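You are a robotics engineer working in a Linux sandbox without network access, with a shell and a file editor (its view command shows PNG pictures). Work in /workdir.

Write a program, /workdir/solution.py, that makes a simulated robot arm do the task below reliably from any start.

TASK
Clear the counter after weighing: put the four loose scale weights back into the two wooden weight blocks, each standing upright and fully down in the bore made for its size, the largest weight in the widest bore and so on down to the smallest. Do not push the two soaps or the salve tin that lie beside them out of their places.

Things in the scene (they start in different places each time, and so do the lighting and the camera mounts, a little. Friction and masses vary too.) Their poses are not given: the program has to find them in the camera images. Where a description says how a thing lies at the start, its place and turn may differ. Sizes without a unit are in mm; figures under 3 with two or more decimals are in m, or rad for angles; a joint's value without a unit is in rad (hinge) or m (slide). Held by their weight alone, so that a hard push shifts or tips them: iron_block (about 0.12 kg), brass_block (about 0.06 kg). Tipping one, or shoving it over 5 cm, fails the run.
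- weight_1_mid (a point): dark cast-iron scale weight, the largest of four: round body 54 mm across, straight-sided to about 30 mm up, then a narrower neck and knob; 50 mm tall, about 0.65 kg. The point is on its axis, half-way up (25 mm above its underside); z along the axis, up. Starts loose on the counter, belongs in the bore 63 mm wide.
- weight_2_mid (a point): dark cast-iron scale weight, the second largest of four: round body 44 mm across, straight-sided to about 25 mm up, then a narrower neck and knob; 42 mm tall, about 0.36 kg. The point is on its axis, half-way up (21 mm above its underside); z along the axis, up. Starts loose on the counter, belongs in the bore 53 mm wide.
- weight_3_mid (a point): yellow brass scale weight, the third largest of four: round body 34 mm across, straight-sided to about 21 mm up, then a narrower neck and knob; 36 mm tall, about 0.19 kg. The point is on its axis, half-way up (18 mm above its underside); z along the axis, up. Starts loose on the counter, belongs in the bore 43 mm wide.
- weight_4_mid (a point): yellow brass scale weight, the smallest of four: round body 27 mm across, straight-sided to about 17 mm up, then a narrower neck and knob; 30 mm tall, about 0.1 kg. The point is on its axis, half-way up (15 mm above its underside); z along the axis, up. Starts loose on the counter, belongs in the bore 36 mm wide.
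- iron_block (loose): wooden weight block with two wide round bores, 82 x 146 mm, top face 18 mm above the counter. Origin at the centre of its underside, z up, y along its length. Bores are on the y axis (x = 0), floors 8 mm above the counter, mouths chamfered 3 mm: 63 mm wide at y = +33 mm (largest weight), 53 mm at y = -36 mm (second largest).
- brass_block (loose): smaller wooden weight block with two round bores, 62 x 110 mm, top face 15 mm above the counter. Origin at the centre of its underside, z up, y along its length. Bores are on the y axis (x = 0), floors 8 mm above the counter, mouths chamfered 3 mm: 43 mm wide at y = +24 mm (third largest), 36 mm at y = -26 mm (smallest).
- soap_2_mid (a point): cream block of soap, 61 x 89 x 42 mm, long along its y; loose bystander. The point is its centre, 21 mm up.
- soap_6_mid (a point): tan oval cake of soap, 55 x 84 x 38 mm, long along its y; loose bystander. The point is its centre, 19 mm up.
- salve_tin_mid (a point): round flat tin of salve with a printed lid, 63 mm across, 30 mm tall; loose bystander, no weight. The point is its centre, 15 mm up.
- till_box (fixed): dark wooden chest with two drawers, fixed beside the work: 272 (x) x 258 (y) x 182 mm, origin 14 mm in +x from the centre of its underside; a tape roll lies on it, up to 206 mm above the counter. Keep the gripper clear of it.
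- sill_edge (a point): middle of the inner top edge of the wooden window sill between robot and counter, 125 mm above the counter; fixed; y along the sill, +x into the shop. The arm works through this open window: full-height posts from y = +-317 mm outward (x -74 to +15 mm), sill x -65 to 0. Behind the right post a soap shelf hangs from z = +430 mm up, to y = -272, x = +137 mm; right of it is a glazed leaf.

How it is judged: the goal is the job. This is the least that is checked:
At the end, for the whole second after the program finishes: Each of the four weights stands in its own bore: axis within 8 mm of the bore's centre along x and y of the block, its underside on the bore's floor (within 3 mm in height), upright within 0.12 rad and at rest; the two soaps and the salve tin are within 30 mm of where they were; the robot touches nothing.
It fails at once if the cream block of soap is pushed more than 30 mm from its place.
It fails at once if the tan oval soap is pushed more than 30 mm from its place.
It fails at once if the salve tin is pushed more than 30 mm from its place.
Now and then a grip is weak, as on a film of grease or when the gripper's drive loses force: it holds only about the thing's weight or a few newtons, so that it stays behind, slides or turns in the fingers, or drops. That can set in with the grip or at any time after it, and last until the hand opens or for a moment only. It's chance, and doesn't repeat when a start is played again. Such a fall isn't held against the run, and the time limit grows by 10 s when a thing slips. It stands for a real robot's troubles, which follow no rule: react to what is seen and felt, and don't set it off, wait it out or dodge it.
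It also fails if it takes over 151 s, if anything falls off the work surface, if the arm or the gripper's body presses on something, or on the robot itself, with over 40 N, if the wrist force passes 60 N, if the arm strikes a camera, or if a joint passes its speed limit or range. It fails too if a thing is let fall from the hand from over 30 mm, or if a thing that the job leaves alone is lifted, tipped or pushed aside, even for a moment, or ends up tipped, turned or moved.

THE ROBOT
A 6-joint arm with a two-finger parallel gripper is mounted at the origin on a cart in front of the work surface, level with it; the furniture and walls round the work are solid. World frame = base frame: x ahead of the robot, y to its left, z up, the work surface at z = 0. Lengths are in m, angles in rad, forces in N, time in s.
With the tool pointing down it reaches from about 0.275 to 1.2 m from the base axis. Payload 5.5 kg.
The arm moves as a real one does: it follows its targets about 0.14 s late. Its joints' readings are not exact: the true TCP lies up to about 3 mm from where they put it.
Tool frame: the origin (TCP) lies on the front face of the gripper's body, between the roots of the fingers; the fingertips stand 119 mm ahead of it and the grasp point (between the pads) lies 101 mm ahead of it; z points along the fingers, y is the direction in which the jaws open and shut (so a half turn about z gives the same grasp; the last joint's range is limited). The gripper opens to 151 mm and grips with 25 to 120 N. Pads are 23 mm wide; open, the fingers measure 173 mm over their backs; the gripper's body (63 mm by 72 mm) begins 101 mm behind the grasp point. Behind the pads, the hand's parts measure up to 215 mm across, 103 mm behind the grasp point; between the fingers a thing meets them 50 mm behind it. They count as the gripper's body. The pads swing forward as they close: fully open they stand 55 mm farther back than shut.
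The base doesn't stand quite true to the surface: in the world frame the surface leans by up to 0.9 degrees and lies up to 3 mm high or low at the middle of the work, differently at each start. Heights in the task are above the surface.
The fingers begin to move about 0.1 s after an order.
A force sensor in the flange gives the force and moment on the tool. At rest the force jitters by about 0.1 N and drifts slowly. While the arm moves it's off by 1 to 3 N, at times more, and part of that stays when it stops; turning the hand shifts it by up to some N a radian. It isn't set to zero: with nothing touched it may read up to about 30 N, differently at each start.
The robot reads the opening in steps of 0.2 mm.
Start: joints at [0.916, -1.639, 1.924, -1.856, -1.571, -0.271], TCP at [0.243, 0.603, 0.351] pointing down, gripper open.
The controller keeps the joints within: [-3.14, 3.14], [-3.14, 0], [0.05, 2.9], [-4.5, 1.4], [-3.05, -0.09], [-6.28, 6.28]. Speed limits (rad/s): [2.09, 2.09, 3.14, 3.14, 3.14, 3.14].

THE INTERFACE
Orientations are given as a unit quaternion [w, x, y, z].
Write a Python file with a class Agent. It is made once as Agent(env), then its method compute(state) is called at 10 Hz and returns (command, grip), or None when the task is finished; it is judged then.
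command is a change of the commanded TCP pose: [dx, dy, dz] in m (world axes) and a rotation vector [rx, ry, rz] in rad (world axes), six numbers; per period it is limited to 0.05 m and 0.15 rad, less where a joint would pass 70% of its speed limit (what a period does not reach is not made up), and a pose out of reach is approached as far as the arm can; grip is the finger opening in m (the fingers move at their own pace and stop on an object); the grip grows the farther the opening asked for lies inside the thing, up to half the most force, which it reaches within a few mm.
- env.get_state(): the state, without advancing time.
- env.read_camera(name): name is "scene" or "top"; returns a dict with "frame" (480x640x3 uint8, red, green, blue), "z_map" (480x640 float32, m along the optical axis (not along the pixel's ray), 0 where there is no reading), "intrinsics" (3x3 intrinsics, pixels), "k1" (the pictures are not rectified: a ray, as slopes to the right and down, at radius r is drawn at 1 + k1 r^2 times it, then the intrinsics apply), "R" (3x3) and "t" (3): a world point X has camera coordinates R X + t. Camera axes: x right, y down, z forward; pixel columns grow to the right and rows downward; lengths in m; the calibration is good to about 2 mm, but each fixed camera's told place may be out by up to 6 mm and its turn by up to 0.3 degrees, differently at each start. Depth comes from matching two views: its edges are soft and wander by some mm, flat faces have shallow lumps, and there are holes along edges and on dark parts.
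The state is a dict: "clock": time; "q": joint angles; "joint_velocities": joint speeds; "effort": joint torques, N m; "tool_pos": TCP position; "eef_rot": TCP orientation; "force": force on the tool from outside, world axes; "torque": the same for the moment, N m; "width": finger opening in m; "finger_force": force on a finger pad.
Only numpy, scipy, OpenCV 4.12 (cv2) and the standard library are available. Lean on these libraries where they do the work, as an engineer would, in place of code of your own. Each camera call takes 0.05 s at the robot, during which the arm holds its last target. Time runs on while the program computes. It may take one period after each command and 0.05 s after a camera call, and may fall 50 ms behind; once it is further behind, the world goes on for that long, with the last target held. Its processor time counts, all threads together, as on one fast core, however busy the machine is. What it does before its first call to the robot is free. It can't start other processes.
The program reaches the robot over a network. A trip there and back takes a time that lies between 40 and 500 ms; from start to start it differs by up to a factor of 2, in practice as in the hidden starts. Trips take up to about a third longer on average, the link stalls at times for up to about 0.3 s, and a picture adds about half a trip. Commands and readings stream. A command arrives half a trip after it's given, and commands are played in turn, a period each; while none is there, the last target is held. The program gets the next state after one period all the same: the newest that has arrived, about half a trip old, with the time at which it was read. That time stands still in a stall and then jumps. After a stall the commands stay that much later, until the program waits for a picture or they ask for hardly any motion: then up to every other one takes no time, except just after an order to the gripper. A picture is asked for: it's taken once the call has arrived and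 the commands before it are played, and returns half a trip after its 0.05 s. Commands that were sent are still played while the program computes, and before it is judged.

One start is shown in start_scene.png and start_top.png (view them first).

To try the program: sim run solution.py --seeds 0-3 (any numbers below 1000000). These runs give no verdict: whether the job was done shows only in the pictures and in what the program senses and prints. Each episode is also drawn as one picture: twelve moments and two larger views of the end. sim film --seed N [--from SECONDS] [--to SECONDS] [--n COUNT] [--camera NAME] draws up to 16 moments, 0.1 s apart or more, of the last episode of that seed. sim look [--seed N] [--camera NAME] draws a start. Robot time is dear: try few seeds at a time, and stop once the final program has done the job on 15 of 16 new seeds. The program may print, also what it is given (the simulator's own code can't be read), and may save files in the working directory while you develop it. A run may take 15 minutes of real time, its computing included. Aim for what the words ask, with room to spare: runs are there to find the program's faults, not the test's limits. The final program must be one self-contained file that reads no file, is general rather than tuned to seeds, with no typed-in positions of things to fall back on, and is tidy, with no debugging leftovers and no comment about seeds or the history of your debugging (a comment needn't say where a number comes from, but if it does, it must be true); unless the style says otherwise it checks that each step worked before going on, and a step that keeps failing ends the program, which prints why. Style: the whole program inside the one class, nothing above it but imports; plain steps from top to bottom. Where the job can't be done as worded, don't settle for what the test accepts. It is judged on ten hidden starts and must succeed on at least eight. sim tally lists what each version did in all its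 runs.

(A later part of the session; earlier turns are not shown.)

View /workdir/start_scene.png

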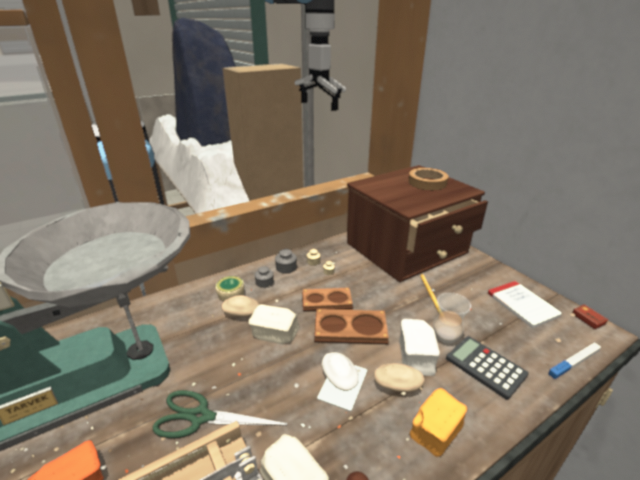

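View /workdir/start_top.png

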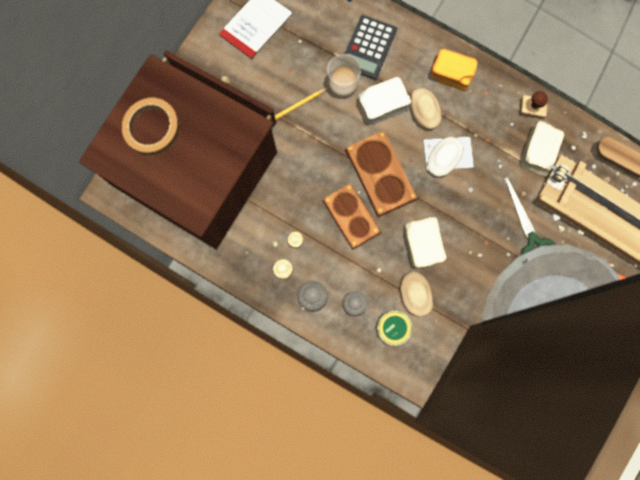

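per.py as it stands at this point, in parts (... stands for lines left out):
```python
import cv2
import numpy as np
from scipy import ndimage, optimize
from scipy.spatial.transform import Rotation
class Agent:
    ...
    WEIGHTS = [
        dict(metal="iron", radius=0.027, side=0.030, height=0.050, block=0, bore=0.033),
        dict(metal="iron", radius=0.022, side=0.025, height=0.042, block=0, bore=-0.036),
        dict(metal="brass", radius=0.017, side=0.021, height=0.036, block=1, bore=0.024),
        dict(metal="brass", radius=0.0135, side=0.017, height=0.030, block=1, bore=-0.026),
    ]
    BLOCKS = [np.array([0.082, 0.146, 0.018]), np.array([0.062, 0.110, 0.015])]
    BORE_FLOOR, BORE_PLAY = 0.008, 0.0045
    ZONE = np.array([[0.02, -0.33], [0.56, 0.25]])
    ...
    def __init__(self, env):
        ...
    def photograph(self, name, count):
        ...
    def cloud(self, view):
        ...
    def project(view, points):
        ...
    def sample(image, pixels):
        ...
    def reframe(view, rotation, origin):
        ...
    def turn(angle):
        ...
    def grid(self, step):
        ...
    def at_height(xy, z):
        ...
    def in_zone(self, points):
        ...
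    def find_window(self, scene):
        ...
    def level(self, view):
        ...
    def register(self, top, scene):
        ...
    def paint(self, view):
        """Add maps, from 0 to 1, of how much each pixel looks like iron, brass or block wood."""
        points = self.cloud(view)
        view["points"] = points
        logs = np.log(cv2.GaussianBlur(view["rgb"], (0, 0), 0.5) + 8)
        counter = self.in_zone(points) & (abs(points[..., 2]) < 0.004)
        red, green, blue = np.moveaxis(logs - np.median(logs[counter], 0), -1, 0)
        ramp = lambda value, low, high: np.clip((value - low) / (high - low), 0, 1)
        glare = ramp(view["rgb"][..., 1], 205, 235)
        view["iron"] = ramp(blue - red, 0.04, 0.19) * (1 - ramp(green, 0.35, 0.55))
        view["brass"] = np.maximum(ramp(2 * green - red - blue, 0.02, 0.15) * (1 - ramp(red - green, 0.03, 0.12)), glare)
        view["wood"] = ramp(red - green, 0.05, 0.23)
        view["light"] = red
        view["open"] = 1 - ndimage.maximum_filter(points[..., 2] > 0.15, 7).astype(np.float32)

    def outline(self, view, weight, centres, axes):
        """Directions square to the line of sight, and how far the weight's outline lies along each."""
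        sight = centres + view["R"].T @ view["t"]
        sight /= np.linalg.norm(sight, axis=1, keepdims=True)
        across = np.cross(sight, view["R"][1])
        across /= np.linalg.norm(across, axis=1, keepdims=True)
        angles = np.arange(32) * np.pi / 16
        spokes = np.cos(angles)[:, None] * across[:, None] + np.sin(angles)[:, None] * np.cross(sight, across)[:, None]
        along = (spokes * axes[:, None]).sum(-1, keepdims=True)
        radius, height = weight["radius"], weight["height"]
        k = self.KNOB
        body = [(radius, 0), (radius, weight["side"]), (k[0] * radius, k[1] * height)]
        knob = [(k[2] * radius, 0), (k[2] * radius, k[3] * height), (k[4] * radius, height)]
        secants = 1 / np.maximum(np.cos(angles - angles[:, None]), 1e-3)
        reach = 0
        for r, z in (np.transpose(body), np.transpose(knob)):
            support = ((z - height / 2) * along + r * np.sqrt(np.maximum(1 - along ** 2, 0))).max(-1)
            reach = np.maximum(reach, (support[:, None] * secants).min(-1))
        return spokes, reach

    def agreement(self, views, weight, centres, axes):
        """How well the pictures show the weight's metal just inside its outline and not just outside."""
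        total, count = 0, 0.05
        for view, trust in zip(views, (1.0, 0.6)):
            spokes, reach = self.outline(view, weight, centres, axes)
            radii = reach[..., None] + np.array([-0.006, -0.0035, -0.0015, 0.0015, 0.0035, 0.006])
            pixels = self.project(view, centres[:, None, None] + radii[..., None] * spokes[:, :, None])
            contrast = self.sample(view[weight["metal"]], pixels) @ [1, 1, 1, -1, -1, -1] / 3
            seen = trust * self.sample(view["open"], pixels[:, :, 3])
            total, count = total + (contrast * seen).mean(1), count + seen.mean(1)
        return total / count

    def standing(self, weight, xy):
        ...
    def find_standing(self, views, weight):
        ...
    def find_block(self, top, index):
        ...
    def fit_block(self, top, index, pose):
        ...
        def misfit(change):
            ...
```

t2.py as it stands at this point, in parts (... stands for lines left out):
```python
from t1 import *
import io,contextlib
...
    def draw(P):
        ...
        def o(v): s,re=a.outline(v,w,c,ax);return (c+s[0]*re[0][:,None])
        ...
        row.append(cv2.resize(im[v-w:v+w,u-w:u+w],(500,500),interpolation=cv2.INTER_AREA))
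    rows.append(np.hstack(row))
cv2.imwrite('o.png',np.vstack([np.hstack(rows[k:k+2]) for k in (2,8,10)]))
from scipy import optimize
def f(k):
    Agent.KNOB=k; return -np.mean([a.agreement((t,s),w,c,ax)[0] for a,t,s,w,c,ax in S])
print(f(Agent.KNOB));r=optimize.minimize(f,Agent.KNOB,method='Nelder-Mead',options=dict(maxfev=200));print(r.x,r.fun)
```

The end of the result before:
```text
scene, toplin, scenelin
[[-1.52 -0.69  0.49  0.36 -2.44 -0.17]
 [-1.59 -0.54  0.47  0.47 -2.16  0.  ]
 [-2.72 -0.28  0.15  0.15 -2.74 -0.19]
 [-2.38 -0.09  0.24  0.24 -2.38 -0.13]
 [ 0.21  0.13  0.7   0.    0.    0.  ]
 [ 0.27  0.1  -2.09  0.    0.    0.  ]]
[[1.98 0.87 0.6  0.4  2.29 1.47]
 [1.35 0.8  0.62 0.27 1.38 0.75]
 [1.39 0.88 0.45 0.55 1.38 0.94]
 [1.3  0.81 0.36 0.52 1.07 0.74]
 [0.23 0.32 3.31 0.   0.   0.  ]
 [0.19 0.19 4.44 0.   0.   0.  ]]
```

```bash
cd /workdir; cat > solution.py <<'E'
import itertools

import cv2
import numpy as np
from scipy import ndimage, optimize
from scipy.spatial.transform import Rotation


class Agent:
    """Puts four scale weights into their bores.

    Everything is worked out in the counter frame: its origin lies on the counter under the middle of
    the sill's inner edge, x points into the shop, y along the sill, z up.
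    A hand pose is (x, y, z, heading, lean): where the tips of the shut fingers are, the direction of
    the level jaw axis, and how far the hand leans about that axis. Leaning keeps the pads upright
    and moves the forearm away from the right post and the soap shelf.
    """

    WEIGHTS = [
        dict(name="weight 1", metal="iron", radius=0.027, side=0.030, height=0.050, block=0, bore=0.033),
        dict(name="weight 2", metal="iron", radius=0.022, side=0.025, height=0.042, block=0, bore=-0.036),
        dict(name="weight 3", metal="brass", radius=0.017, side=0.021, height=0.036, block=1, bore=0.024),
        dict(name="weight 4", metal="brass", radius=0.0135, side=0.017, height=0.030, block=1, bore=-0.026),
    ]
    BLOCK_SIZES = np.array([[0.082, 0.146, 0.018], [0.062, 0.110, 0.015]])
    BORE_FLOOR, BORE_PLAY = 0.008, 0.0045
    # Lower and upper corners of the sill, the left post, the right post and the soap shelf.
    WINDOW = np.array([[[-0.065, -1, -1], [0, 1, 0.125]], [[-0.074, 0.317, -1], [0.015, 1, 2]],
                       [[-0.074, -1, -1], [0.015, -0.317, 2]], [[0, -1, 0.43], [0.137, -0.272, 2]]])
    ZONE = np.array([[0.02, -0.33], [0.56, 0.25]])      # the part of the counter that is searched
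    MAP, CELL = np.array([[-0.2, -0.55], [0.75, 0.55]]), 0.0025
    LEVELS = np.array([0.02, 0.03, 0.04, 0.05, 0.065, 0.1, 0.15, 0.215, 0.3, 0.4])
    TIP, PAD_HALF, LINK = 0.119, 0.0115, 0.08
    TRAVEL = 0.19                                       # fingertip height that clears the sill
    PARK = np.array([-0.02, 0.03, TRAVEL, 0.5, 0.0])    # over the sill, out of both cameras' way
    HEADINGS = np.radians(np.arange(-60, 121, 10))
    LEANS = np.radians(np.arange(-15, 36, 5))
    PERIOD = 0.1
    ATTEMPTS = 5

    def __init__(self, env):
        self.env = env
        self.weights = [dict(weight, seated=False, attempts=0) for weight in self.WEIGHTS]
        self.rays, self.cameras = {}, {}
        self.steps = self.job()

    def compute(self, state):
        self.state = state
        try:
            return next(self.steps, None)
        except RuntimeError as reason:
            print(f"Giving up: {reason}")
            return None

    def say(self, text):
        print(f"{self.state['clock']:5.1f} s  {text}")

    # ------------------------------------------------------------------ the job

    def job(self):
        self.survey()
        yield from self.enter()
        yield from self.calibrate()
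        while not all(weight["seated"] for weight in self.weights):
            weight, plan = self.choose_transfer()
            weight["attempts"] += 1
            if weight["attempts"] > self.ATTEMPTS:
                raise RuntimeError(f"{weight['name']} is not in its bore after {self.ATTEMPTS} attempts")
            yield from self.transfer(weight, *plan)
            yield from self.park()
            self.look()
        self.say("all four weights stand in their bores")

    def survey(self):
        """Find the window, the counter, the blocks, the weights and whatever else stands about."""
        views = top, scene = self.photograph("top", 2), self.photograph("scene", 2)
        axes, origin = self.find_window(scene)
        planes = []
        for view in views:
            self.reframe(view, axes, origin)
            planes.append(self.level(view))
        shift = self.register(top, scene)
        slope_x, slope_y, height = np.mean(planes, 0)
        self.axes = axes @ Rotation.from_rotvec([slope_y, -slope_x, 0]).as_matrix()
        self.origin = origin + axes @ (shift / 2 + [0, 0, height])
        for view in views:
            self.paint(view)
        self.blocks = [self.find_block(top, index) for index in range(2)]
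        self.find_weights(views)
        self.align_scene(top, scene)
        self.find_weights(views)
        self.cameras = {view["name"]: dict(R=view["R"], t=view["t"]) for view in views}
        self.map_clutter(top, scene)

    def enter(self):
        """Bring the hand from its start to the window."""
        self.sent = self.state["tool_pos"].copy(), Rotation.from_quat(self.state["eef_rot"], scalar_first=True)
        self.pose, self.opening = self.measured(), 0.08
        yield from self.move(self.PARK + [-0.1, 0, 0.03, 0, 0], 0.3)
        yield from self.move(self.PARK, 0.3)

    def calibrate(self):
        """Tie the counter frame to the arm.

        Touching the counter gives the height. Closing the jaws loosely round a weight pushes it to a
        place known along the jaw axis; two such pushes, seen by the cameras, give the sideways shift.
        """
        pushes = self.choose_pushes()
        for count, (weight, pose) in enumerate(pushes):
            self.opening = 2 * weight["radius"] + 0.024
            yield from self.approach(pose, weight["height"] + 0.015)
            if count == 0:
                floor = pose[2] - self.lowest(pose, self.opening)
                yield from self.move(self.raised(pose, floor + 0.01 - pose[2]), 0.05)
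                contact = yield from self.feel_down(floor - 0.012)
                if contact is None:
                    raise RuntimeError("the fingers did not find the counter")
                self.origin = self.origin + self.axes[:, 2] * (contact - floor)
                self.pose[2] -= contact - floor
                self.say(f"counter felt {1000 * (contact - floor):+.1f} mm from where it was seen")
            yield from self.move(pose, 0.05)
            yield from self.settle()
            yield from self.jaws(2 * weight["radius"] + 0.0006, 0.04)
            yield from self.jaws(2 * weight["radius"] + 0.016)
            yield from self.rise()
        yield from self.park()
        self.look()
        jaw_axes = np.array([[np.cos(pose[3]), np.sin(pose[3])] for _, pose in pushes])
        misses = [axis @ (pose[:2] - weight["xy"]) for axis, (weight, pose) in zip(jaw_axes, pushes)]
        shift = np.linalg.solve(jaw_axes, misses)
        if np.linalg.norm(shift) > 0.018:
            raise RuntimeError("the pushed weights are not where the hand left them")
        self.origin = self.origin + self.axes[:, :2] @ shift
        self.pose[:2] -= shift
        self.say(f"cameras and arm differ by {np.round(1000 * shift, 1)} mm")

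    def transfer(self, weight, pick, route, place):
        """Pick a weight up, carry it low and set it down; stop as soon as it is lost."""
        diameter = 2 * weight["radius"]
        self.say(f"{weight['name']}: picking with the hand leaning {np.degrees(pick[4]):.0f} degrees")
        self.opening = diameter + 0.014
        yield from self.approach(pick, weight["height"] + 0.005)
        yield from self.move(pick, 0.06)
        yield from self.settle()
        yield from self.jaws(diameter - 0.006, 0.05)
        held = lambda: abs(self.state["width"] - diameter) < 0.003
        carried = held()
        for pose in route:
            carried = carried and (yield from self.move(pose, 0.14, held))
        if carried:
            yield from self.settle()
            contact = yield from self.feel_down(place[2] - 0.004)
            carried = held()
        if carried:
            self.say(f"{weight['name']}: contact {contact and round(1000 * (contact - place[2]), 1)}")
            yield from self.settle()
        else:
            self.say(f"{weight['name']}: slipped from the fingers")
        yield from self.jaws(diameter + 0.008, 0.05)
        yield from self.move(self.raised(self.pose, weight["height"]), 0.1)
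        yield from self.rise()

    def look(self):
        """Find the blocks and the weights again."""
        views = [dict(self.photograph(name, 1), **self.cameras[name]) for name in ("top", "scene")]
        for view in views:
            self.paint(view)
        self.blocks = [self.fit_block(views[0], index, pose)[1] for index, pose in enumerate(self.blocks)]
        self.find_weights(views)
        for weight in self.weights:
            miss = np.linalg.norm(weight["xy"] - self.bore(weight))
            weight["seated"] = miss < 0.005
        self.say("off their bores by " + ", ".join(
            f"{np.round(1000 * (weight['xy'] - self.bore(weight)), 1)} {weight['fit']:.2f}" for weight in self.weights))

    # ------------------------------------------------------------------ moving

    @staticmethod
    def raised(pose, height):
        return pose + np.multiply.outer(height, [0, 0, 1, 0, 0])

    @staticmethod
    def tool_axes(poses):
        heading, lean = poses[..., 3], poses[..., 4]
        y = np.stack([np.cos(heading), np.sin(heading), 0 * heading], -1)
        z = np.stack([np.sin(lean) * np.sin(heading), -np.sin(lean) * np.cos(heading), -np.cos(lean)], -1)
        return np.stack([np.cross(y, z), y, z], -1)

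    def measured(self):
        """The hand pose that the arm reports."""
        tool = self.axes.T @ Rotation.from_quat(self.state["eef_rot"], scalar_first=True).as_matrix()
        tip = (self.state["tool_pos"] - self.origin) @ self.axes + self.TIP * tool[:, 2]
        return np.append(tip, [np.arctan2(tool[1, 1], tool[0, 1]), np.arcsin(-tool[2, 0])])

    def step(self):
        """Send one period's command, which takes the arm's target to self.pose."""
        tool = self.tool_axes(self.pose)
        position = self.origin + self.axes @ (self.pose[:3] - self.TIP * tool[:, 2])
        rotation = Rotation.from_matrix(self.axes @ tool)
        command = np.append(position - self.sent[0], (rotation * self.sent[1].inv()).as_rotvec())
        self.sent = position, rotation
        yield command, self.opening

    def move(self, goal, speed, carry_on=lambda: True):
        """Move smoothly along a straight line at up to `speed`; tell whether the goal was reached."""
        start, change = self.pose.copy(), goal - self.pose
        length = np.linalg.norm(change[:3])
        duration = 1.5 * max(length / speed, abs(change[3]) / 1.1, abs(change[4]) / 0.6, np.sqrt(length / 0.5))
        for share in np.linspace(0, 1, int(duration / self.PERIOD) + 2)[1:]:
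            if not carry_on():
                return False
            self.pose = start + change * share ** 2 * (3 - 2 * share)
            yield from self.step()
        return True

    def settle(self):
        """Wait until the arm has come to rest at its target."""
        for _ in range(30):
            yield from self.step()
            if np.linalg.norm(self.measured()[:3] - self.pose[:3]) < 0.001 and abs(self.state["joint_velocities"]).max() < 0.02:
                return
        raise RuntimeError("the arm does not reach its target")

    def jaws(self, opening, speed=0.15):
        """Open or close the fingers and wait until they stand still."""
        while abs(opening - self.opening) > 1e-6:
            self.opening += np.clip(opening - self.opening, -speed * self.PERIOD, speed * self.PERIOD)
            yield from self.step()
        ordered, widths = self.state["clock"], {}
        for _ in range(30):
            yield from self.step()
            widths[self.state["clock"]] = self.state["width"]
            still = len(widths) > 1 and np.ptp(list(widths.values())[-2:]) < 0.0003
            if still and (abs(self.state["width"] - opening) < 0.001 or self.state["clock"] > ordered + 0.6):
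                return

    def feel_down(self, limit):
        """Lower the hand slowly; return the height at which it met something, if it did above `limit`."""
        yield from self.settle()
        rest = self.state["force"][2]
        while self.measured()[2] > limit:
            height = self.measured()[2]
            if self.state["force"][2] - rest > 4:
                self.pose[2] = height
                return height
            self.pose[2] = min(self.pose[2], max(self.pose[2] - 0.0004, height - 0.0015))
            yield from self.step()
        return None

    def approach(self, pose, height):
        """Travel to above a pose and come down to `height` over it."""
        yield from self.move(self.raised(pose, self.TRAVEL - pose[2]), 0.3)
        yield from self.move(self.raised(pose, height), 0.25)

    def rise(self):
        yield from self.move(self.raised(self.pose, self.TRAVEL - self.pose[2]), 0.25)

    def park(self):
        yield from self.move(self.PARK, 0.35)
        yield from self.settle()

    # ------------------------------------------------------------------ planning

    def setback(self, opening):
        """How far the fingertips stand behind their shut position."""
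        return self.LINK - np.sqrt(self.LINK ** 2 - opening ** 2 / 4)

    def lowest(self, pose, opening):
        """Height of the fingers' lowest corner."""
        return pose[2] + self.setback(opening) * np.cos(pose[4]) - self.PAD_HALF * abs(np.sin(pose[4]))

    def grasps(self, weight, xy, base):
        """Poses, by lean and heading, that hold a standing weight as low as its bore allows."""
        lean, heading = np.meshgrid(self.LEANS, self.HEADINGS, indexing="ij")
        poses = np.stack([0 * lean + xy[0], 0 * lean + xy[1], 0 * lean, heading, lean], -1)
        poses[..., :2] += (0.008 + self.setback(2 * weight["radius"])) * self.tool_axes(poses)[..., :2, 2]
        depth = self.BLOCK_SIZES[weight["block"], 2] - self.BORE_FLOOR
        poses[..., 2] = base + depth + 0.0015 - self.lowest(np.moveaxis(poses, -1, 0), 2 * weight["radius"])
        return poses

    def hand_spheres(self, poses, opening):
        """Centres and radii of spheres that cover the hand."""
        half, tip = opening / 2, -self.setback(opening)
        finger = [(x, half + 0.006, tip - z, 0.006) for x in (-0.007, 0.007) for z in (0.005, 0.017, 0.029)]
        knuckle, pivot = np.array([0, half + 0.024, tip - 0.066, 0.019]), np.array([0, 0.024, -0.146, 0.024])
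        finger += [(0, half + 0.012, tip - 0.045, 0.015), *np.linspace(knuckle, pivot, 5)]
        body = [(0, 0, -z, 0.045) for z in (0.15, 0.19, 0.23, 0.27)]
        spheres = np.vstack([finger, np.multiply(finger, [1, -1, 1, 1]), body])
        return poses[..., None, :3] + spheres[:, :3] @ np.swapaxes(self.tool_axes(poses), -1, -2), spheres[:, 3]

    def arm_spheres(self, poses):
        """Centres and radii of spheres that cover the forearm and the wrist (UR10e link lengths)."""
        along = self.tool_axes(poses)[..., 2] @ self.axes.T
        wrist = poses[..., :3] @ self.axes.T + self.origin - (self.TIP + 0.2804) * along
        pan = np.arctan2(wrist[..., 1], wrist[..., 0]) - np.arcsin(
            np.minimum(0.174 / np.linalg.norm(wrist[..., :2], axis=-1), 1))
        ahead = np.stack([np.cos(pan), np.sin(pan), 0 * pan], -1)
        left = np.cross([0, 0, 1], ahead)
        link = np.cross(along, left)
        inner = wrist - 0.12 * link / np.linalg.norm(link, axis=-1, keepdims=True)
        out, up = (inner * ahead).sum(-1, keepdims=True), inner[..., 2:] - 0.181
        span = np.hypot(out, up)
        lift = np.arctan2(up, out) + np.arccos(np.clip((0.613 ** 2 + span ** 2 - 0.572 ** 2) / (2 * 0.613 * span), -1, 1))
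        elbow = 0.613 * np.cos(lift) * ahead + (0.181 + 0.613 * np.sin(lift)) * [0, 0, 1] + 0.039 * left
        centres = [*np.linspace(elbow, inner - 0.135 * left, 14), inner - 0.165 * left, inner, wrist]
        return (np.stack(centres, -2) - self.origin) @ self.axes, 0.048

    @staticmethod
    def box_distance(points, low, high):
        beyond = np.maximum(low - points, points - high)
        return np.linalg.norm(np.maximum(beyond, 0), axis=-1) + np.minimum(beyond.max(-1), 0)

    def window_distance(self, points):
        return np.min([self.box_distance(points, *box) for box in self.WINDOW], 0)

    def distance(self, points, skip=None, blocks=(0, 1)):
        """Distance to the nearest obstacle, leaving out one weight and the blocks not listed."""
        cells = np.clip(np.round((points[..., :2] - self.MAP[0]) / self.CELL).astype(int), 0,
                        np.array(self.clutter.shape[:2]) - 1)
        gaps = [self.window_distance(points),
                np.hypot(self.clutter[cells[..., 0], cells[..., 1]], np.maximum(points[..., 2:] - self.LEVELS, 0)).min(-1)]
        for index in blocks:
            size = self.BLOCK_SIZES[index]
            gaps.append(self.box_distance(self.in_block(points, index), size * [-0.5, -0.5, -1], size * [0.5, 0.5, 1]))
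        for weight in self.weights:
            if weight is not skip:
                aside = np.linalg.norm(points[..., :2] - weight["xy"], axis=-1) - weight["radius"]
                above = points[..., 2] - weight["base"] - weight["height"]
                gaps.append(np.hypot(np.maximum(aside, 0), np.maximum(above, 0)))
        return np.min(gaps, 0)

    def room(self, poses, opening, weight, blocks=(0, 1)):
        """Clearance of hand and arm at each pose and straight above it; the arm keeps 10 mm more."""
        centres, radii = self.hand_spheres(poses, opening)
        gaps = [(self.distance(centres, weight, blocks) - radii).min(-1)]
        for height in (0, self.TRAVEL):
            centres, radii = self.arm_spheres(self.raised(poses, height))
            gaps.append((self.window_distance(centres) - radii).min(-1) - 0.01)
        return np.min(gaps, 0)

    def choose_pushes(self):
        """Two roomy poses round different weights, with jaw axes well apart."""
        options = []
        for weight in self.weights:
            poses = self.grasps(weight, weight["xy"], 0.0)
            room = self.room(poses, 2 * weight["radius"] + 0.024, weight)
            merit = np.minimum(room, 0.014) - 0.006 * abs(poses[..., 4]) + 0.1 * weight["radius"]
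            options += [(merit[lean, heading], weight, poses[lean, heading], room[lean, heading])
                        for heading, lean in enumerate(merit.argmax(0))]
        spread = lambda a, b: abs(np.sin(a[2][3] - b[2][3]))
        pairs = [(a, b) for a, b in itertools.combinations(options, 2) if a[1] is not b[1] and spread(a, b) > 0.6]
        pair = max(pairs, key=lambda p: min(p[0][0], p[1][0]) + 0.1 * (p[0][0] + p[1][0]) + 0.015 * spread(*p))
        if min(option[3] for option in pair) < 0.003:
            raise RuntimeError("there is no room to put the fingers round two of the weights")
        return [option[1:3] for option in sorted(pair, key=lambda option: abs(option[2][4]))]

    def choose_transfer(self):
        """The loose weight with the most room to be picked and placed, and its poses and route."""
        options = []
        for weight in self.weights:
            if weight["seated"]:
                continue
            picks = self.grasps(weight, weight["xy"], weight["base"])
            places = self.grasps(weight, self.bore(weight), self.BORE_FLOOR)
            at_pick = self.room(picks, 2 * weight["radius"] + 0.014, weight)
            at_place = self.room(places, 2 * weight["radius"] + 0.008, weight, [1 - weight["block"]])
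            room = np.minimum(at_pick[:, :, None], at_place[:, None, :])
            merit = (np.minimum(room, 0.012) - 0.01 * abs(self.LEANS)[:, None, None]
                     - 0.002 * abs(self.HEADINGS[:, None] - self.HEADINGS))
            lean, first, second = np.unravel_index(merit.argmax(), merit.shape)
            options.append((room[lean, first, second], weight, picks[lean, first], places[lean, second]))
        room, weight, pick, place = max(options, key=lambda o: min(o[0], 0.008) + 0.01 * np.linalg.norm(o[3][:2] - o[2][:2]))
        if room < 0:
            raise RuntimeError(f"there is no room to move {weight['name']}")
        self.room_left = room
        return weight, (pick, self.find_route(weight, pick, place), place)

    def find_route(self, weight, pick, place):
        """The lowest, then shortest, clear way for the held weight, with at most one bend."""
        bends = np.vstack([(pick[:2] + place[:2]) / 2, self.grid(0.025).reshape(-1, 2)])
        legs = [np.linalg.norm(bends - pose[:2], axis=1) for pose in (pick, place)]
        lengths = legs[0] + legs[1]
        order = [i for i in np.argsort(lengths + 1e-3 * (np.arange(len(bends)) > 0)) if lengths[i] < lengths[0] + 0.14]
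        axis = np.append(weight["xy"], weight["base"]) - pick[:3]
        for underside in (0.029, 0.05, 0.072):
            start, end = self.raised(pick, underside - weight["base"]), self.raised(place, underside - self.BORE_FLOOR)
            for i in order:
                bend = start + (end - start) * legs[0][i] / lengths[i]
                bend[:2] = bends[i]
                poses = np.vstack([np.linspace(start, bend, 12), np.linspace(bend, end, 12)])
                gaps = self.distance(poses[:, :3] + axis + [0, 0, -0.008], weight, ()) - weight["radius"]
                if gaps.min() > min(0.01, gaps[0] - 0.001, gaps[-1] - 0.001):
                    gaps = self.room(poses, 2 * weight["radius"], weight, ())
                    if gaps.min() > min(0.006, gaps[0] - 0.001, gaps[-1] - 0.001):
                        return [start, bend, end] if i else [start, end]
        raise RuntimeError(f"there is no clear way to carry {weight['name']}")

    # ------------------------------------------------------------------ cameras

    def photograph(self, name, count):
        shots = [self.env.read_camera(name) for _ in range(count)]
        view = {key: np.array(shots[0][key], float) for key in ("intrinsics", "k1", "R", "t")}
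        if name not in self.rays:
            pixels = np.mgrid[:640, :480].T.reshape(-1, 1, 2).astype(float)
            slopes = cv2.undistortPoints(pixels, view["intrinsics"], np.array([view["k1"], 0, 0, 0]))
            self.rays[name] = self.at_height(slopes.reshape(480, 640, 2), 1.0)
        depths = np.array([shot["z_map"] for shot in shots])
        depth = depths.sum(0) / np.maximum((depths > 0).sum(0), 1)
        return dict(view, name=name, depth=cv2.medianBlur(depth.astype(np.float32), 5),
                    rgb=np.mean([shot["frame"] for shot in shots], 0).astype(np.float32))

    def cloud(self, view):
        points = (self.rays[view["name"]] * view["depth"][..., None] - view["t"]) @ view["R"]
        points[view["depth"] == 0] = np.nan
        return points

    @staticmethod
    def project(view, points):
        p = points @ view["R"].T + view["t"]
        slopes = p[..., :2] / p[..., 2:]
        slopes *= 1 + view["k1"] * (slopes ** 2).sum(-1, keepdims=True)
        return slopes * np.diag(view["intrinsics"])[:2] + view["intrinsics"][:2, 2]

    @staticmethod
    def sample(image, pixels):
        return ndimage.map_coordinates(image, [pixels[..., 1], pixels[..., 0]], order=1)

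    @staticmethod
    def reframe(view, axes, origin):
        """Express a camera's pose in the frame with the given axes and origin."""
        view["t"] = view["t"] + view["R"] @ origin
        view["R"] = view["R"] @ axes

    @staticmethod
    def turn(angle):
        return Rotation.from_euler("z", angle).as_matrix()

    @staticmethod
    def at_height(xy, z):
        return np.concatenate([xy, np.broadcast_to(z, xy.shape[:-1])[..., None]], -1)

    def grid(self, step):
        return np.stack(np.meshgrid(*[np.arange(*span, step) for span in self.ZONE.T], indexing="ij"), -1)

    def in_zone(self, points):
        return ((points[..., :2] > self.ZONE[0]) & (points[..., :2] < self.ZONE[1])).all(-1)

    def find_window(self, scene):
        """Axes and origin of the window: the sill is the longest upright face, the posts flank it."""
        points = self.cloud(scene).reshape(-1, 3)
        points = points[np.hypot(points[:, 0], points[:, 1]) < 0.9]
        face, cell = points[(points[:, 2] > 0.06) & (points[:, 2] < 0.11), :2], 0.004
        cells = np.unique(np.round(face / cell), axis=0).astype(np.float32)
        lines = cv2.HoughLinesPointSet(cells[:, None], 1, 20, 20, 150, 2, -np.pi / 2, np.pi / 2, 0.01)
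        if lines is None:
            raise RuntimeError("the sill is not in sight")
        _, distance, angle = lines[0, 0]
        face = face[abs(face @ [np.cos(angle), np.sin(angle)] - distance * cell) < 0.012]
        dx, dy, x, y = cv2.fitLine(face.astype(np.float32), cv2.DIST_L1, 0, 1e-4, 1e-4).ravel()
        axes = self.turn(np.arctan(-dx / dy))
        local = (points - [x, y, 0]) @ axes
        posts = np.sort(local[(abs(local[:, 0] - 0.015) < 0.012) & (abs(local[:, 2] - 0.36) < 0.05), 1])
        left, right = posts[posts > 0][10:], posts[posts < 0][:-10]
        if not (len(left) and len(right) and abs(left[0] - right[-1] - 0.634) < 0.03):
            raise RuntimeError("the window posts are not in sight")
        return axes, [x, y, 0] + axes[:, 1] * (left[0] + right[-1]) / 2

    def level(self, view):
        """Make the counter the plane z = 0 for this camera; return its slopes and height before that."""
        points = self.cloud(view)[::3, ::3].reshape(-1, 3)
        points = points[self.in_zone(points) & (abs(points[:, 2]) < 0.025)]
        rows = self.at_height(points[:, :2], 1.0)
        plane = np.array([0, 0, np.median(points[:, 2])])
        for band in (0.008, 0.006, 0.005, 0.004, 0.004, 0.004):
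            flat = abs(rows @ plane - points[:, 2]) < band
            plane = np.linalg.lstsq(rows[flat], points[flat, 2], rcond=None)[0]
        self.reframe(view, Rotation.from_rotvec([plane[1], -plane[0], 0]).as_matrix(), np.array([0, 0, plane[2]]))
        return plane

    def register(self, top, scene):
        """Slide and turn the top camera until both see the same grain on the counter; return the slide."""
        step, reach = 0.002, 15
        floor = self.at_height(self.grid(step), 0.0)
        grains = []
        for view in (top, scene):
            pixels = self.project(view, floor)
            bare = abs(self.sample(np.nan_to_num(self.cloud(view)[..., 2], nan=1), pixels)) < 0.007
            bare = ndimage.binary_erosion(bare, iterations=3).astype(np.float32)
            tint = self.sample(np.log((view["rgb"][..., 0] + 8) / (view["rgb"][..., 2] + 8)), pixels)
            fine, coarse = [cv2.GaussianBlur(tint * bare, (0, 0), s) / (cv2.GaussianBlur(bare, (0, 0), s) + 1e-3)
                            for s in (1.2, 8)]
            grains.append(np.clip(fine - coarse, -0.08, 0.08) * bare)
        match = cv2.matchTemplate(grains[0], grains[1][reach:-reach, reach:-reach], cv2.TM_CCORR_NORMED)
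        _, likeness, _, (column, row) = cv2.minMaxLoc(match)
        if likeness < 0.25:
            raise RuntimeError("the two cameras' pictures of the counter do not match")
        warp = np.array([[1, 0, column - reach], [0, 1, row - reach]], np.float32)
        warp = cv2.findTransformECC(grains[1], grains[0], warp, cv2.MOTION_EUCLIDEAN, (3, 30, 1e-4), None, 1)[1]
        axes, corner = self.turn(np.arcsin(warp[0, 1])), np.append(self.ZONE[0], 0)
        shift = corner + np.append(warp[::-1, 2], 0) * step - axes @ corner
        self.reframe(top, axes, shift)
        return shift

    def align_scene(self, top, scene):
        """Slide the scene camera until it puts the weights where the sharper top view does."""
        misses = [self.refine([scene], weight, weight["xy"])[1] - weight["xy"]
                  for weight in self.weights if self.in_full_view(top, weight, weight["xy"])]
        if misses:
            self.reframe(scene, np.eye(3), np.append(np.median(misses, 0), 0))

    def paint(self, view):
        """Add maps, from 0 to 1, of how much each pixel looks like iron, brass or block wood.

        Colours are taken as ratios to the counter's own, so shadows and the light's tint drop out.
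        """
        points = view["points"] = self.cloud(view)
        logs = np.log(cv2.GaussianBlur(view["rgb"], (0, 0), 0.5) + 8)
        counter = self.in_zone(points) & (abs(points[..., 2]) < 0.004)
        red, green, blue = np.moveaxis(logs - np.median(logs[counter], 0), -1, 0)
        ramp = lambda value, low, high: np.clip((value - low) / (high - low), 0, 1)
        yellow = ramp(2 * green - red - blue, 0.02, 0.15) * (1 - ramp(red - green, 0.03, 0.12))
        view["iron"] = ramp(blue - red, 0.04, 0.19) * (1 - ramp(green, 0.35, 0.55))
        view["brass"] = np.maximum(yellow, ramp(view["rgb"][..., 1], 205, 235))
        view["wood"] = ramp(red - green, 0.05, 0.23)
        view["light"] = red
        view["open"] = 1 - cv2.dilate((points[..., 2] > 0.15).astype(np.float32), np.ones((7, 7)))

    def map_clutter(self, top, scene):
        """For each height level, a map of the distance to the things that are to be left alone."""
        shape = np.round((self.MAP[1] - self.MAP[0]) / self.CELL).astype(int)
        maps = []
        for view in (top, scene):
            overhead = cv2.dilate((view["points"][..., 2] > 0.45).astype(np.uint8), np.ones((17, 17))) > 0
            points = view["points"][~overhead & (view["points"][..., 0] > 0.02)]
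            known = np.zeros(len(points), bool)
            for index, size in enumerate(self.BLOCK_SIZES):
                known |= (abs(self.in_block(points, index)[:, :2]) < size[:2] / 2 + 0.008).all(1)
            for weight in self.weights:
                known |= np.linalg.norm(points[:, :2] - weight["xy"], axis=1) < weight["radius"] + 0.012
            cells = np.round((points[:, :2] - self.MAP[0]) / self.CELL).astype(int)
            inside = ((cells >= 0) & (cells < shape)).all(1)
            heights = np.full(shape, -1.0)
            np.maximum.at(heights, tuple(cells[inside].T), np.where(known & (points[:, 2] < 0.065), 0, points[:, 2])[inside])
            maps.append(heights)
        heights = np.where(ndimage.maximum_filter(maps[0], 3) > -1, *maps)
        self.heights = heights
        floors = np.append(0.013, self.LEVELS[:-1] - 0.004)
        self.clutter = self.CELL * np.dstack([
            cv2.distanceTransform((heights < floor).astype(np.uint8), cv2.DIST_L2, 5) for floor in floors])

    # ------------------------------------------------------------------ blocks

    def in_block(self, points, index):
        x, y, angle = self.blocks[index]
        return (points - [x, y, 0]) @ self.turn(angle)

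    def bore(self, weight):
        block = self.blocks[weight["block"]]
        return block[:2] + weight["bore"] * self.turn(block[2])[:2, 1]

    def find_block(self, top, index):
        """Search the top view for a block's light face with its two dark bores; return (x, y, angle)."""
        size, step = self.BLOCK_SIZES[index], 0.003
        grid = self.grid(step)
        pixels = self.project(top, self.at_height(grid, size[2]))
        low = self.sample(np.nan_to_num(top["points"][..., 2]), pixels) < 0.04
        wood = (self.sample(top["wood"], pixels) * low).astype(np.float32)
        light = self.sample(top["light"], pixels)
        face = wood * np.clip((light - np.median(light[wood > 0.5])) / 0.4 + 0.5, 0, 1)
        patch = step * np.moveaxis(np.mgrid[-30:31, -30:31], 0, -1)
        mean = lambda mask: mask / mask.sum()
        found = []
        for angle in np.arange(0, 2 * np.pi, 0.1):
            local = patch @ self.turn(angle)[:2, :2]
            beyond = (abs(local) - size[:2] / 2).max(-1)
            bores = np.any([np.linalg.norm(local - [0, weight["bore"]], axis=-1) < weight["radius"] + self.BORE_PLAY + 0.001
                            for weight in self.weights if weight["block"] == index], 0)
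            score = (cv2.filter2D(face, -1, mean((beyond < 0) & ~bores) - mean(bores))
                     + cv2.filter2D(wood, -1, mean(beyond < 0) - mean((beyond > 0) & (beyond < 0.009))))
            found.append((score.max(), *grid.reshape(-1, 2)[score.argmax()], angle))
        fit, pose = self.fit_block(top, index, np.array(max(found)[1:]))
        if fit < 0.45:
            raise RuntimeError("a weight block is not in sight")
        return pose

    def fit_block(self, top, index, pose):
        """Move a block's pose until its outline lies on the edge of the wood; return the fit and the pose."""
        size = self.BLOCK_SIZES[index]
        normals = np.repeat([[1, 0], [-1, 0], [0, 1], [0, -1]], 16, 0)
        edge = (normals + normals[:, ::-1] * np.tile(np.linspace(-0.75, 0.75, 16), 4)[:, None]) * size[:2] / 2
        camera, units = -top["R"].T @ top["t"], np.array([0.001, 0.001, 0.02])

        def misfit(change):
            x, y, angle = pose + change * units
            turn = self.turn(angle)[:2, :2]
            points, outward = edge @ turn.T + [x, y], normals @ turn.T
            z = np.where(((camera[:2] - points) * outward).sum(1) > 0, 0, size[2])
            across = points + np.array([-0.003, -0.0015, 0.0015, 0.003])[:, None, None] * outward
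            return -np.mean([1, 1, -1, -1] @ self.sample(top["wood"], self.project(top, self.at_height(across, z)))) / 2

        best = optimize.minimize(misfit, np.zeros(3), method="Nelder-Mead",
                                 options=dict(initial_simplex=3 * np.eye(4, 3) - 0.75, xatol=0.1, fatol=0.001))
        return -best.fun, pose + best.x * units

    # ------------------------------------------------------------------ weights

    def outline(self, view, weight, centres, axes):
        """Directions square to the line of sight, and how far the weight's outline lies along each."""
        sight = centres + view["R"].T @ view["t"]
        sight /= np.linalg.norm(sight, axis=1, keepdims=True)
        across = np.cross(sight, view["R"][1])
        across /= np.linalg.norm(across, axis=1, keepdims=True)
        angles = np.arange(32) * np.pi / 16
        spokes = np.cos(angles)[:, None] * across[:, None] + np.sin(angles)[:, None] * np.cross(sight, across)[:, None]
        along = (spokes * axes[:, None]).sum(-1, keepdims=True)
        radius, height = weight["radius"], weight["height"]
        body = [(radius, 0), (radius, weight["side"]), (0.68 * radius, 0.76 * height)]
        knob = [(0.56 * radius, 0), (0.56 * radius, 0.89 * height), (0.3 * radius, height)]
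        secants = 1 / np.maximum(np.cos(angles - angles[:, None]), 1e-3)
        reach = 0
        for r, z in (np.transpose(body), np.transpose(knob)):
            support = ((z - height / 2) * along + r * np.sqrt(np.maximum(1 - along ** 2, 0))).max(-1)
            reach = np.maximum(reach, (support[:, None] * secants).min(-1))
        return spokes, reach

    def agreement(self, views, weight, centres, axes):
        """How well the pictures show the weight's metal just inside its outline and not just outside."""
        total, count = 0, 0.05
        for view in views:
            spokes, reach = self.outline(view, weight, centres, axes)
            radii = reach[..., None] + np.array([-0.006, -0.0035, -0.0015, 0.0015, 0.0035, 0.006])
            pixels = self.project(view, centres[:, None, None] + radii[..., None] * spokes[:, :, None])
            contrast = self.sample(view[weight["metal"]], pixels) @ [1, 1, 1, -1, -1, -1] / 3
            seen = self.sample(view["open"], pixels[:, :, 3])
            total, count = total + (contrast * seen).mean(1), count + seen.mean(1)
        return total / count

    def support(self, weight, xy):
        """Height of what a weight would stand on at each place: the counter, a block or a bore's floor."""
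        base = np.zeros(xy.shape[:-1])
        for index, size in enumerate(self.BLOCK_SIZES):
            base[(abs(self.in_block(self.at_height(xy, 0.0), index)[..., :2]) < size[:2] / 2).all(-1)] = size[2]
        for other in self.weights:
            play = other["radius"] - weight["radius"] + self.BORE_PLAY
            if play > 0:
                base[np.linalg.norm(xy - self.bore(other), axis=-1) < play + 0.004] = self.BORE_FLOOR
        return base

    def standing(self, weight, xy):
        """Centres and axes of the weight standing upright at each place."""
        return self.at_height(xy, self.support(weight, xy) + weight["height"] / 2), np.tile([0, 0, 1.0], (len(xy), 1))

    def in_full_view(self, view, weight, xy):
        centre = self.standing(weight, xy[None])[0]
        corners = centre + weight["radius"] * np.array([[1, 0, 0], [-1, 0, 0], [0, 1, 0], [0, -1, 0]])
        return self.sample(view["open"], self.project(view, corners)).min() > 0.5

    def refine(self, views, weight, xy):
        for step in (0.0015, 0.0004):
            near = xy + step * np.mgrid[-3:4, -3:4].reshape(2, -1).T
            fits = self.agreement(views, weight, *self.standing(weight, near))
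            xy = near[fits.argmax()]
        return fits.max(), xy

    def candidates(self, views, weight):
        """The three places at which the weight, standing, fits the pictures best."""
        xy = self.grid(0.004).reshape(-1, 2)
        for view in views:
            pixels = self.project(view, self.standing(weight, xy)[0])
            likely = self.sample(view[weight["metal"]], pixels) > 0.3
            xy = xy[likely | (self.sample(view["open"], pixels) < 0.5) & (view["name"] == "top")]
        fits = self.agreement(views, weight, *self.standing(weight, xy))
        found = []
        while len(xy) and len(found) < 3:
            best = xy[fits.argmax()]
            found.append(self.refine(views, weight, best))
            others = np.linalg.norm(xy - best, axis=1) > 0.02
            xy, fits = xy[others], fits[others]
        return found

    def find_weights(self, views):
        """Locate all four; the two of one metal are told apart by which pairing fits best."""
        for pair in (self.weights[:2], self.weights[2:]):
            pairings = [(a, b) for a, b in itertools.product(*[self.candidates(views, weight) for weight in pair])
                        if np.linalg.norm(a[1] - b[1]) > 0.025]
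            if not pairings:
                raise RuntimeError(f"the {pair[0]['metal']} weights are not both in sight")
            for weight, (fit, xy) in zip(pair, max(pairings, key=lambda p: p[0][0] + p[1][0])):
                if self.in_full_view(views[0], weight, xy):
                    xy = self.refine(views[:1], weight, xy)[1]
                weight.update(fit=fit, xy=xy, base=self.support(weight, xy[None])[0])
E
cat > t5.py <<'E'
import pickle,glob,sys,time,numpy as np,cv2
np.set_printoptions(precision=3,suppress=True,linewidth=200)
from solution import Agent
class Env:
    def __init__(s,f): s.d=pickle.load(open(f,'rb'));s.k=0
    def read_camera(s,n): s.k+=1; return s.d[n,s.k%2]
if __name__=='__main__':
  ims=[]
  for i,f in enumerate(sorted(glob.glob('data/p_*'))):
    a=Agent(Env(f));a.state=a.env.d['st'];t=time.time();a.survey();print(i,'survey',round(time.time()-t,2),np.array([w['fit'] for w in a.weights]))
    ims.append(cv2.applyColorMap(np.clip(a.heights/.1*255,0,255).astype(np.uint8),cv2.COLORMAP_TURBO))
    for w,p in a.choose_pushes(): print('   push',w['name'],np.degrees(p[3:]),round(1000*a.room(p,2*w['radius']+.024,w),1))
    for k in range(4):
        t=time.time();w,(p,r,q)=a.choose_transfer()
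        print('   ',w['name'],np.degrees([p[3],q[3],p[4]]),round(a.room_left*1000,1),len(r),round(r[0][2]-p[2],3),round(time.time()-t,2))
        w.update(seated=True,xy=a.bore(w),base=.008)
  cv2.imwrite('o.png',np.vstack([np.hstack(ims[k:k+4]) for k in (2,6,10)]))
E
OMP_NUM_THREADS=1 python3 t5.py
```

View /workdir/o.png

```text
0 survey 3.55 [0.714 0.716 0.743 0.714]
   push weight 1 [90. 10.] 16.0
   push weight 2 [-10.  10.] 14.7
    weight 2 [30. 30. 30.] 14.3 2 0.029 0.1
    weight 4 [-20.   0.  25.] 16.7 3 0.029 0.08
    weight 3 [ 0.  0. 20.] 14.0 3 0.029 0.06
    weight 1 [50. 30. 20.] 6.0 3 0.029 0.03
1 survey 3.7 [0.724 0.749 0.77  0.744]
   push weight 1 [60.  0.] 18.9
   push weight 2 [-30.   0.] 18.5
    weight 1 [-50.  20.  20.] 14.5 3 0.029 0.11
    weight 2 [110. -10.  35.] 8.9 3 0.029 0.09
    weight 3 [40. 70. 30.] 15.0 2 0.029 0.06
    weight 4 [  0. -20.  20.] 14.8 2 0.029 0.03
2 survey 3.54 [0.668 0.647 0.633 0.729]
   push weight 1 [-30.   0.] 14.0
   push weight 2 [70. 25.] 14.6
    weight 3 [-20.  30.  15.] 9.2 2 0.029 0.11
    weight 4 [ 10. -10.  25.] 10.6 2 0.029 0.08
    weight 1 [40. 40. 10.] 12.0 2 0.029 0.05
    weight 2 [-40. -30.  25.] 13.6 2 0.029 0.03
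3 survey 3.57 [0.721 0.702 0.733 0.739]
   push weight 1 [-40.   0.] 22.4
   push weight 3 [50.  0.] 15.1
    weight 3 [60. 60. 15.] 12.4 2 0.029 0.11
    weight 4 [-50. -20.  20.] 9.3 2 0.029 0.07
    weight 1 [10. 10.  5.] 12.5 2 0.029 0.06
    weight 2 [  0. -20.  20.] 14.8 2 0.029 0.03
4 survey 3.63 [0.655 0.672 0.782 0.762]
   push weight 1 [-50.   5.] 16.0
   push weight 2 [40. 10.] 14.1
    weight 3 [10. 10. 30.] 15.8 2 0.029 0.1
    weight 2 [20. 20. 20.] 11.1 2 0.029 0.08
    weight 1 [50. 20. 15.] 10.2 2 0.029 0.05
    weight 4 [-10. -10.  35.] 4.2 3 0.029 0.04
5 survey 3.88 [0.662 0.687 0.759 0.734]
   push weight 4 [60.  5.] 20.5
   push weight 3 [-30.  20.] 14.6
    weight 3 [60. 60. 20.] 12.0 3 0.072 0.24
    weight 4 [ 40. -20.  30.] 9.8 3 0.029 0.19
    weight 1 [ 50. 100.  35.] 13.7 2 0.029 0.06
    weight 2 [-40. -30.  25.] 8.9 2 0.029 0.03
6 survey 3.89 [0.677 0.712 0.799 0.79 ]
   push weight 2 [70.  5.] 11.9
   push weight 3 [-20. -10.] 14.5
    weight 1 [ 0.  0. 25.] 16.2 2 0.029 0.1
    weight 4 [ 0.  0. 20.] 12.8 2 0.029 0.08
    weight 2 [-60. -20.  30.] 5.8 3 0.029 0.06
Traceback (most recent call last):
  File "/workdir/t5.py", line 14, in <module>
    t=time.time();w,(p,r,q)=a.choose_transfer()
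                            ~~~~~~~~~~~~~~~~~^^
  File "/workdir/solution.py", line 374, in choose_transfer
    raise RuntimeError(f"there is no room to move {weight['name']}")
RuntimeError: there is no room to move weight 3
```

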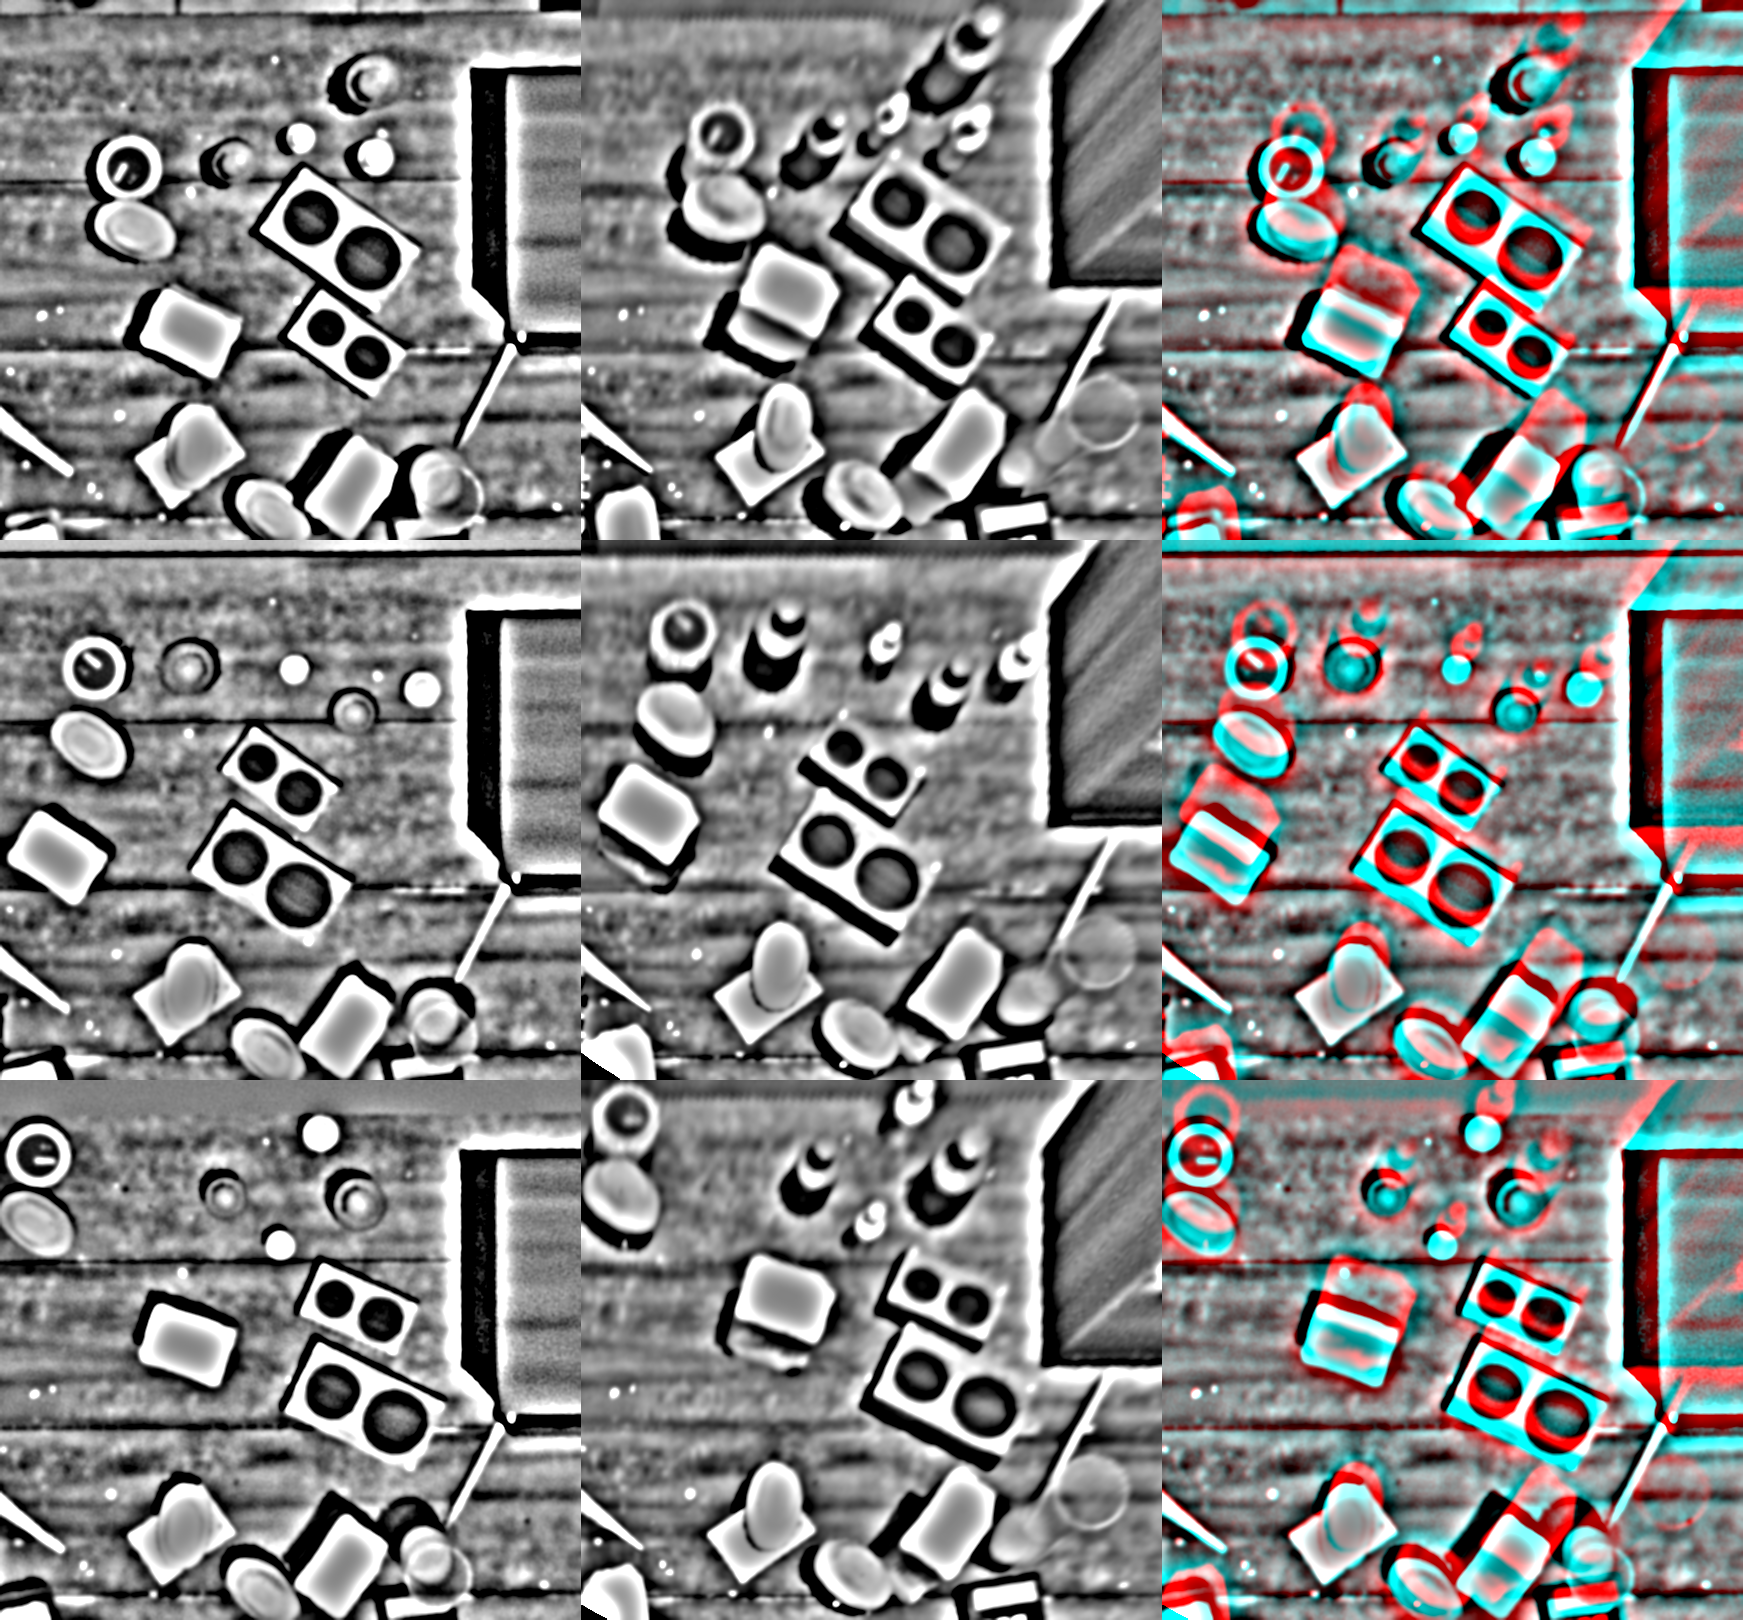

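```bash
cd /workdir; mkdir -p logs; cat > dev.py <<'E'
import sys, pickle, time, numpy as np, traceback
sys.path.insert(0,'/workdir')
import solution
class Agent(solution.Agent):
    def __init__(s, env):
        s.log=[];s.shots=[];s.tag=str(time.time_ns())[-12:-3]
        class E:
            def read_camera(_,n):
                c=env.read_camera(n);s.shots.append((n,s.state['clock'],c));return c
        super().__init__(E());print('tag',s.tag)
    def compute(s, st):
        try: r=super().compute(st)
        except Exception: traceback.print_exc(file=sys.stdout); r=None
        if hasattr(s,'pose'):
            g=s.steps;names=[]
            while g is not None and g.gi_frame: names.append(g.gi_code.co_name);g=g.gi_yieldfrom
            s.log.append(dict(st,pose=s.pose.copy(),meas=s.measured(),opening=s.opening,where='/'.join(names[1:-1])))
        if r is None: pickle.dump(dict(log=s.log,shots=s.shots,axes=s.axes,origin=s.origin),open(f'logs/{s.tag}.pkl','wb'))
        return r
E
cat > show.py <<'E'
import pickle,sys,numpy as np
np.set_printoptions(precision=1,suppress=True,linewidth=220,floatmode='fixed')
L=pickle.load(open(f'logs/{sys.argv[1]}.pkl','rb'))['log'];f0=L[0]['force']
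for s in L:
    if float(sys.argv[2])<=s['clock']<=float(sys.argv[3]):
        print(f"{s['clock']:.2f} {s['where'][-26:]:26s}",s['pose'][:3]*1000,(s['meas']-s['pose'])[:3]*1000,'F',s['force']-f0,f"o{s['opening']*1000:.1f} w{s['width']*1000:.1f} ff{s['finger_force']:.1f}")
E
sim run dev.py --seeds 0
```

```text
seed 0: ran (73.1 s, 4.08 s of it while the program computed)
  peaks (forces smoothed over 0.04 s; joint_speed as a share of its limit): {'wrist_N': 37.21, 'joint_speed': 0.35}
  printed:
    tag 081975058
     13.3 s  counter felt -5.8 mm from where it was seen
     26.4 s  off their bores by [-160.2   49.2] 0.67, [-82.8 -12.3] 0.66, [-267.1  -27.3] 0.61, [-175.  -113.4] 0.73
     26.4 s  cameras and arm differ by [-0.9 -1.6] mm
     26.4 s  weight 4: picking with the hand leaning 25 degrees
     32.0 s  weight 4: slipped from the fingers
     35.6 s  off their bores by [-160.1   49.6] 0.67, [-82.7 -11.9] 0.66, [-267.1  -27.2] 0.61, [-175.3 -113.3] 0.73
     35.6 s  weight 4: picking with the hand leaning 25 degrees
     40.9 s  weight 4: slipped from the fingers
     44.5 s  off their bores by [-160.1   49.4] 0.67, [-82.7 -11.8] 0.66, [-267.5  -26.8] 0.62, [-175.7 -113.3] 0.73
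     44.5 s  weight 4: picking with the hand leaning 25 degrees
     49.7 s  weight 4: slipped from the fingers
     53.2 s  off their bores by [-160.2   49.4] 0.68, [-82.7 -11.9] 0.66, [-267.4  -26.9] 0.61, [-176.1 -113.3] 0.74
     53.2 s  weight 4: picking with the hand leaning 25 degrees
     58.4 s  weight 4: slipped from the fingers
     61.9 s  off their bores by [-160.2   49.2] 0.67, [-82.7 -11.9] 0.65, [-267.5  -27.6] 0.60, [-176.5 -113.7] 0.74
     61.9 s  weight 4: picking with the hand leaning 25 degrees
     67.4 s  weight 4: slipped from the fingers
     70.9 s  off their bores by [-160.1   49.2] 0.67, [-82.9 -11.8] 0.66, [-267.   -27.3] 0.61, [-176.5 -113.7] 0.73
    Giving up: weight 4 is not in its bore after 5 attempts
seed 0 drawn, picture: /workdir/pics/film_15_0.png
1 run
```

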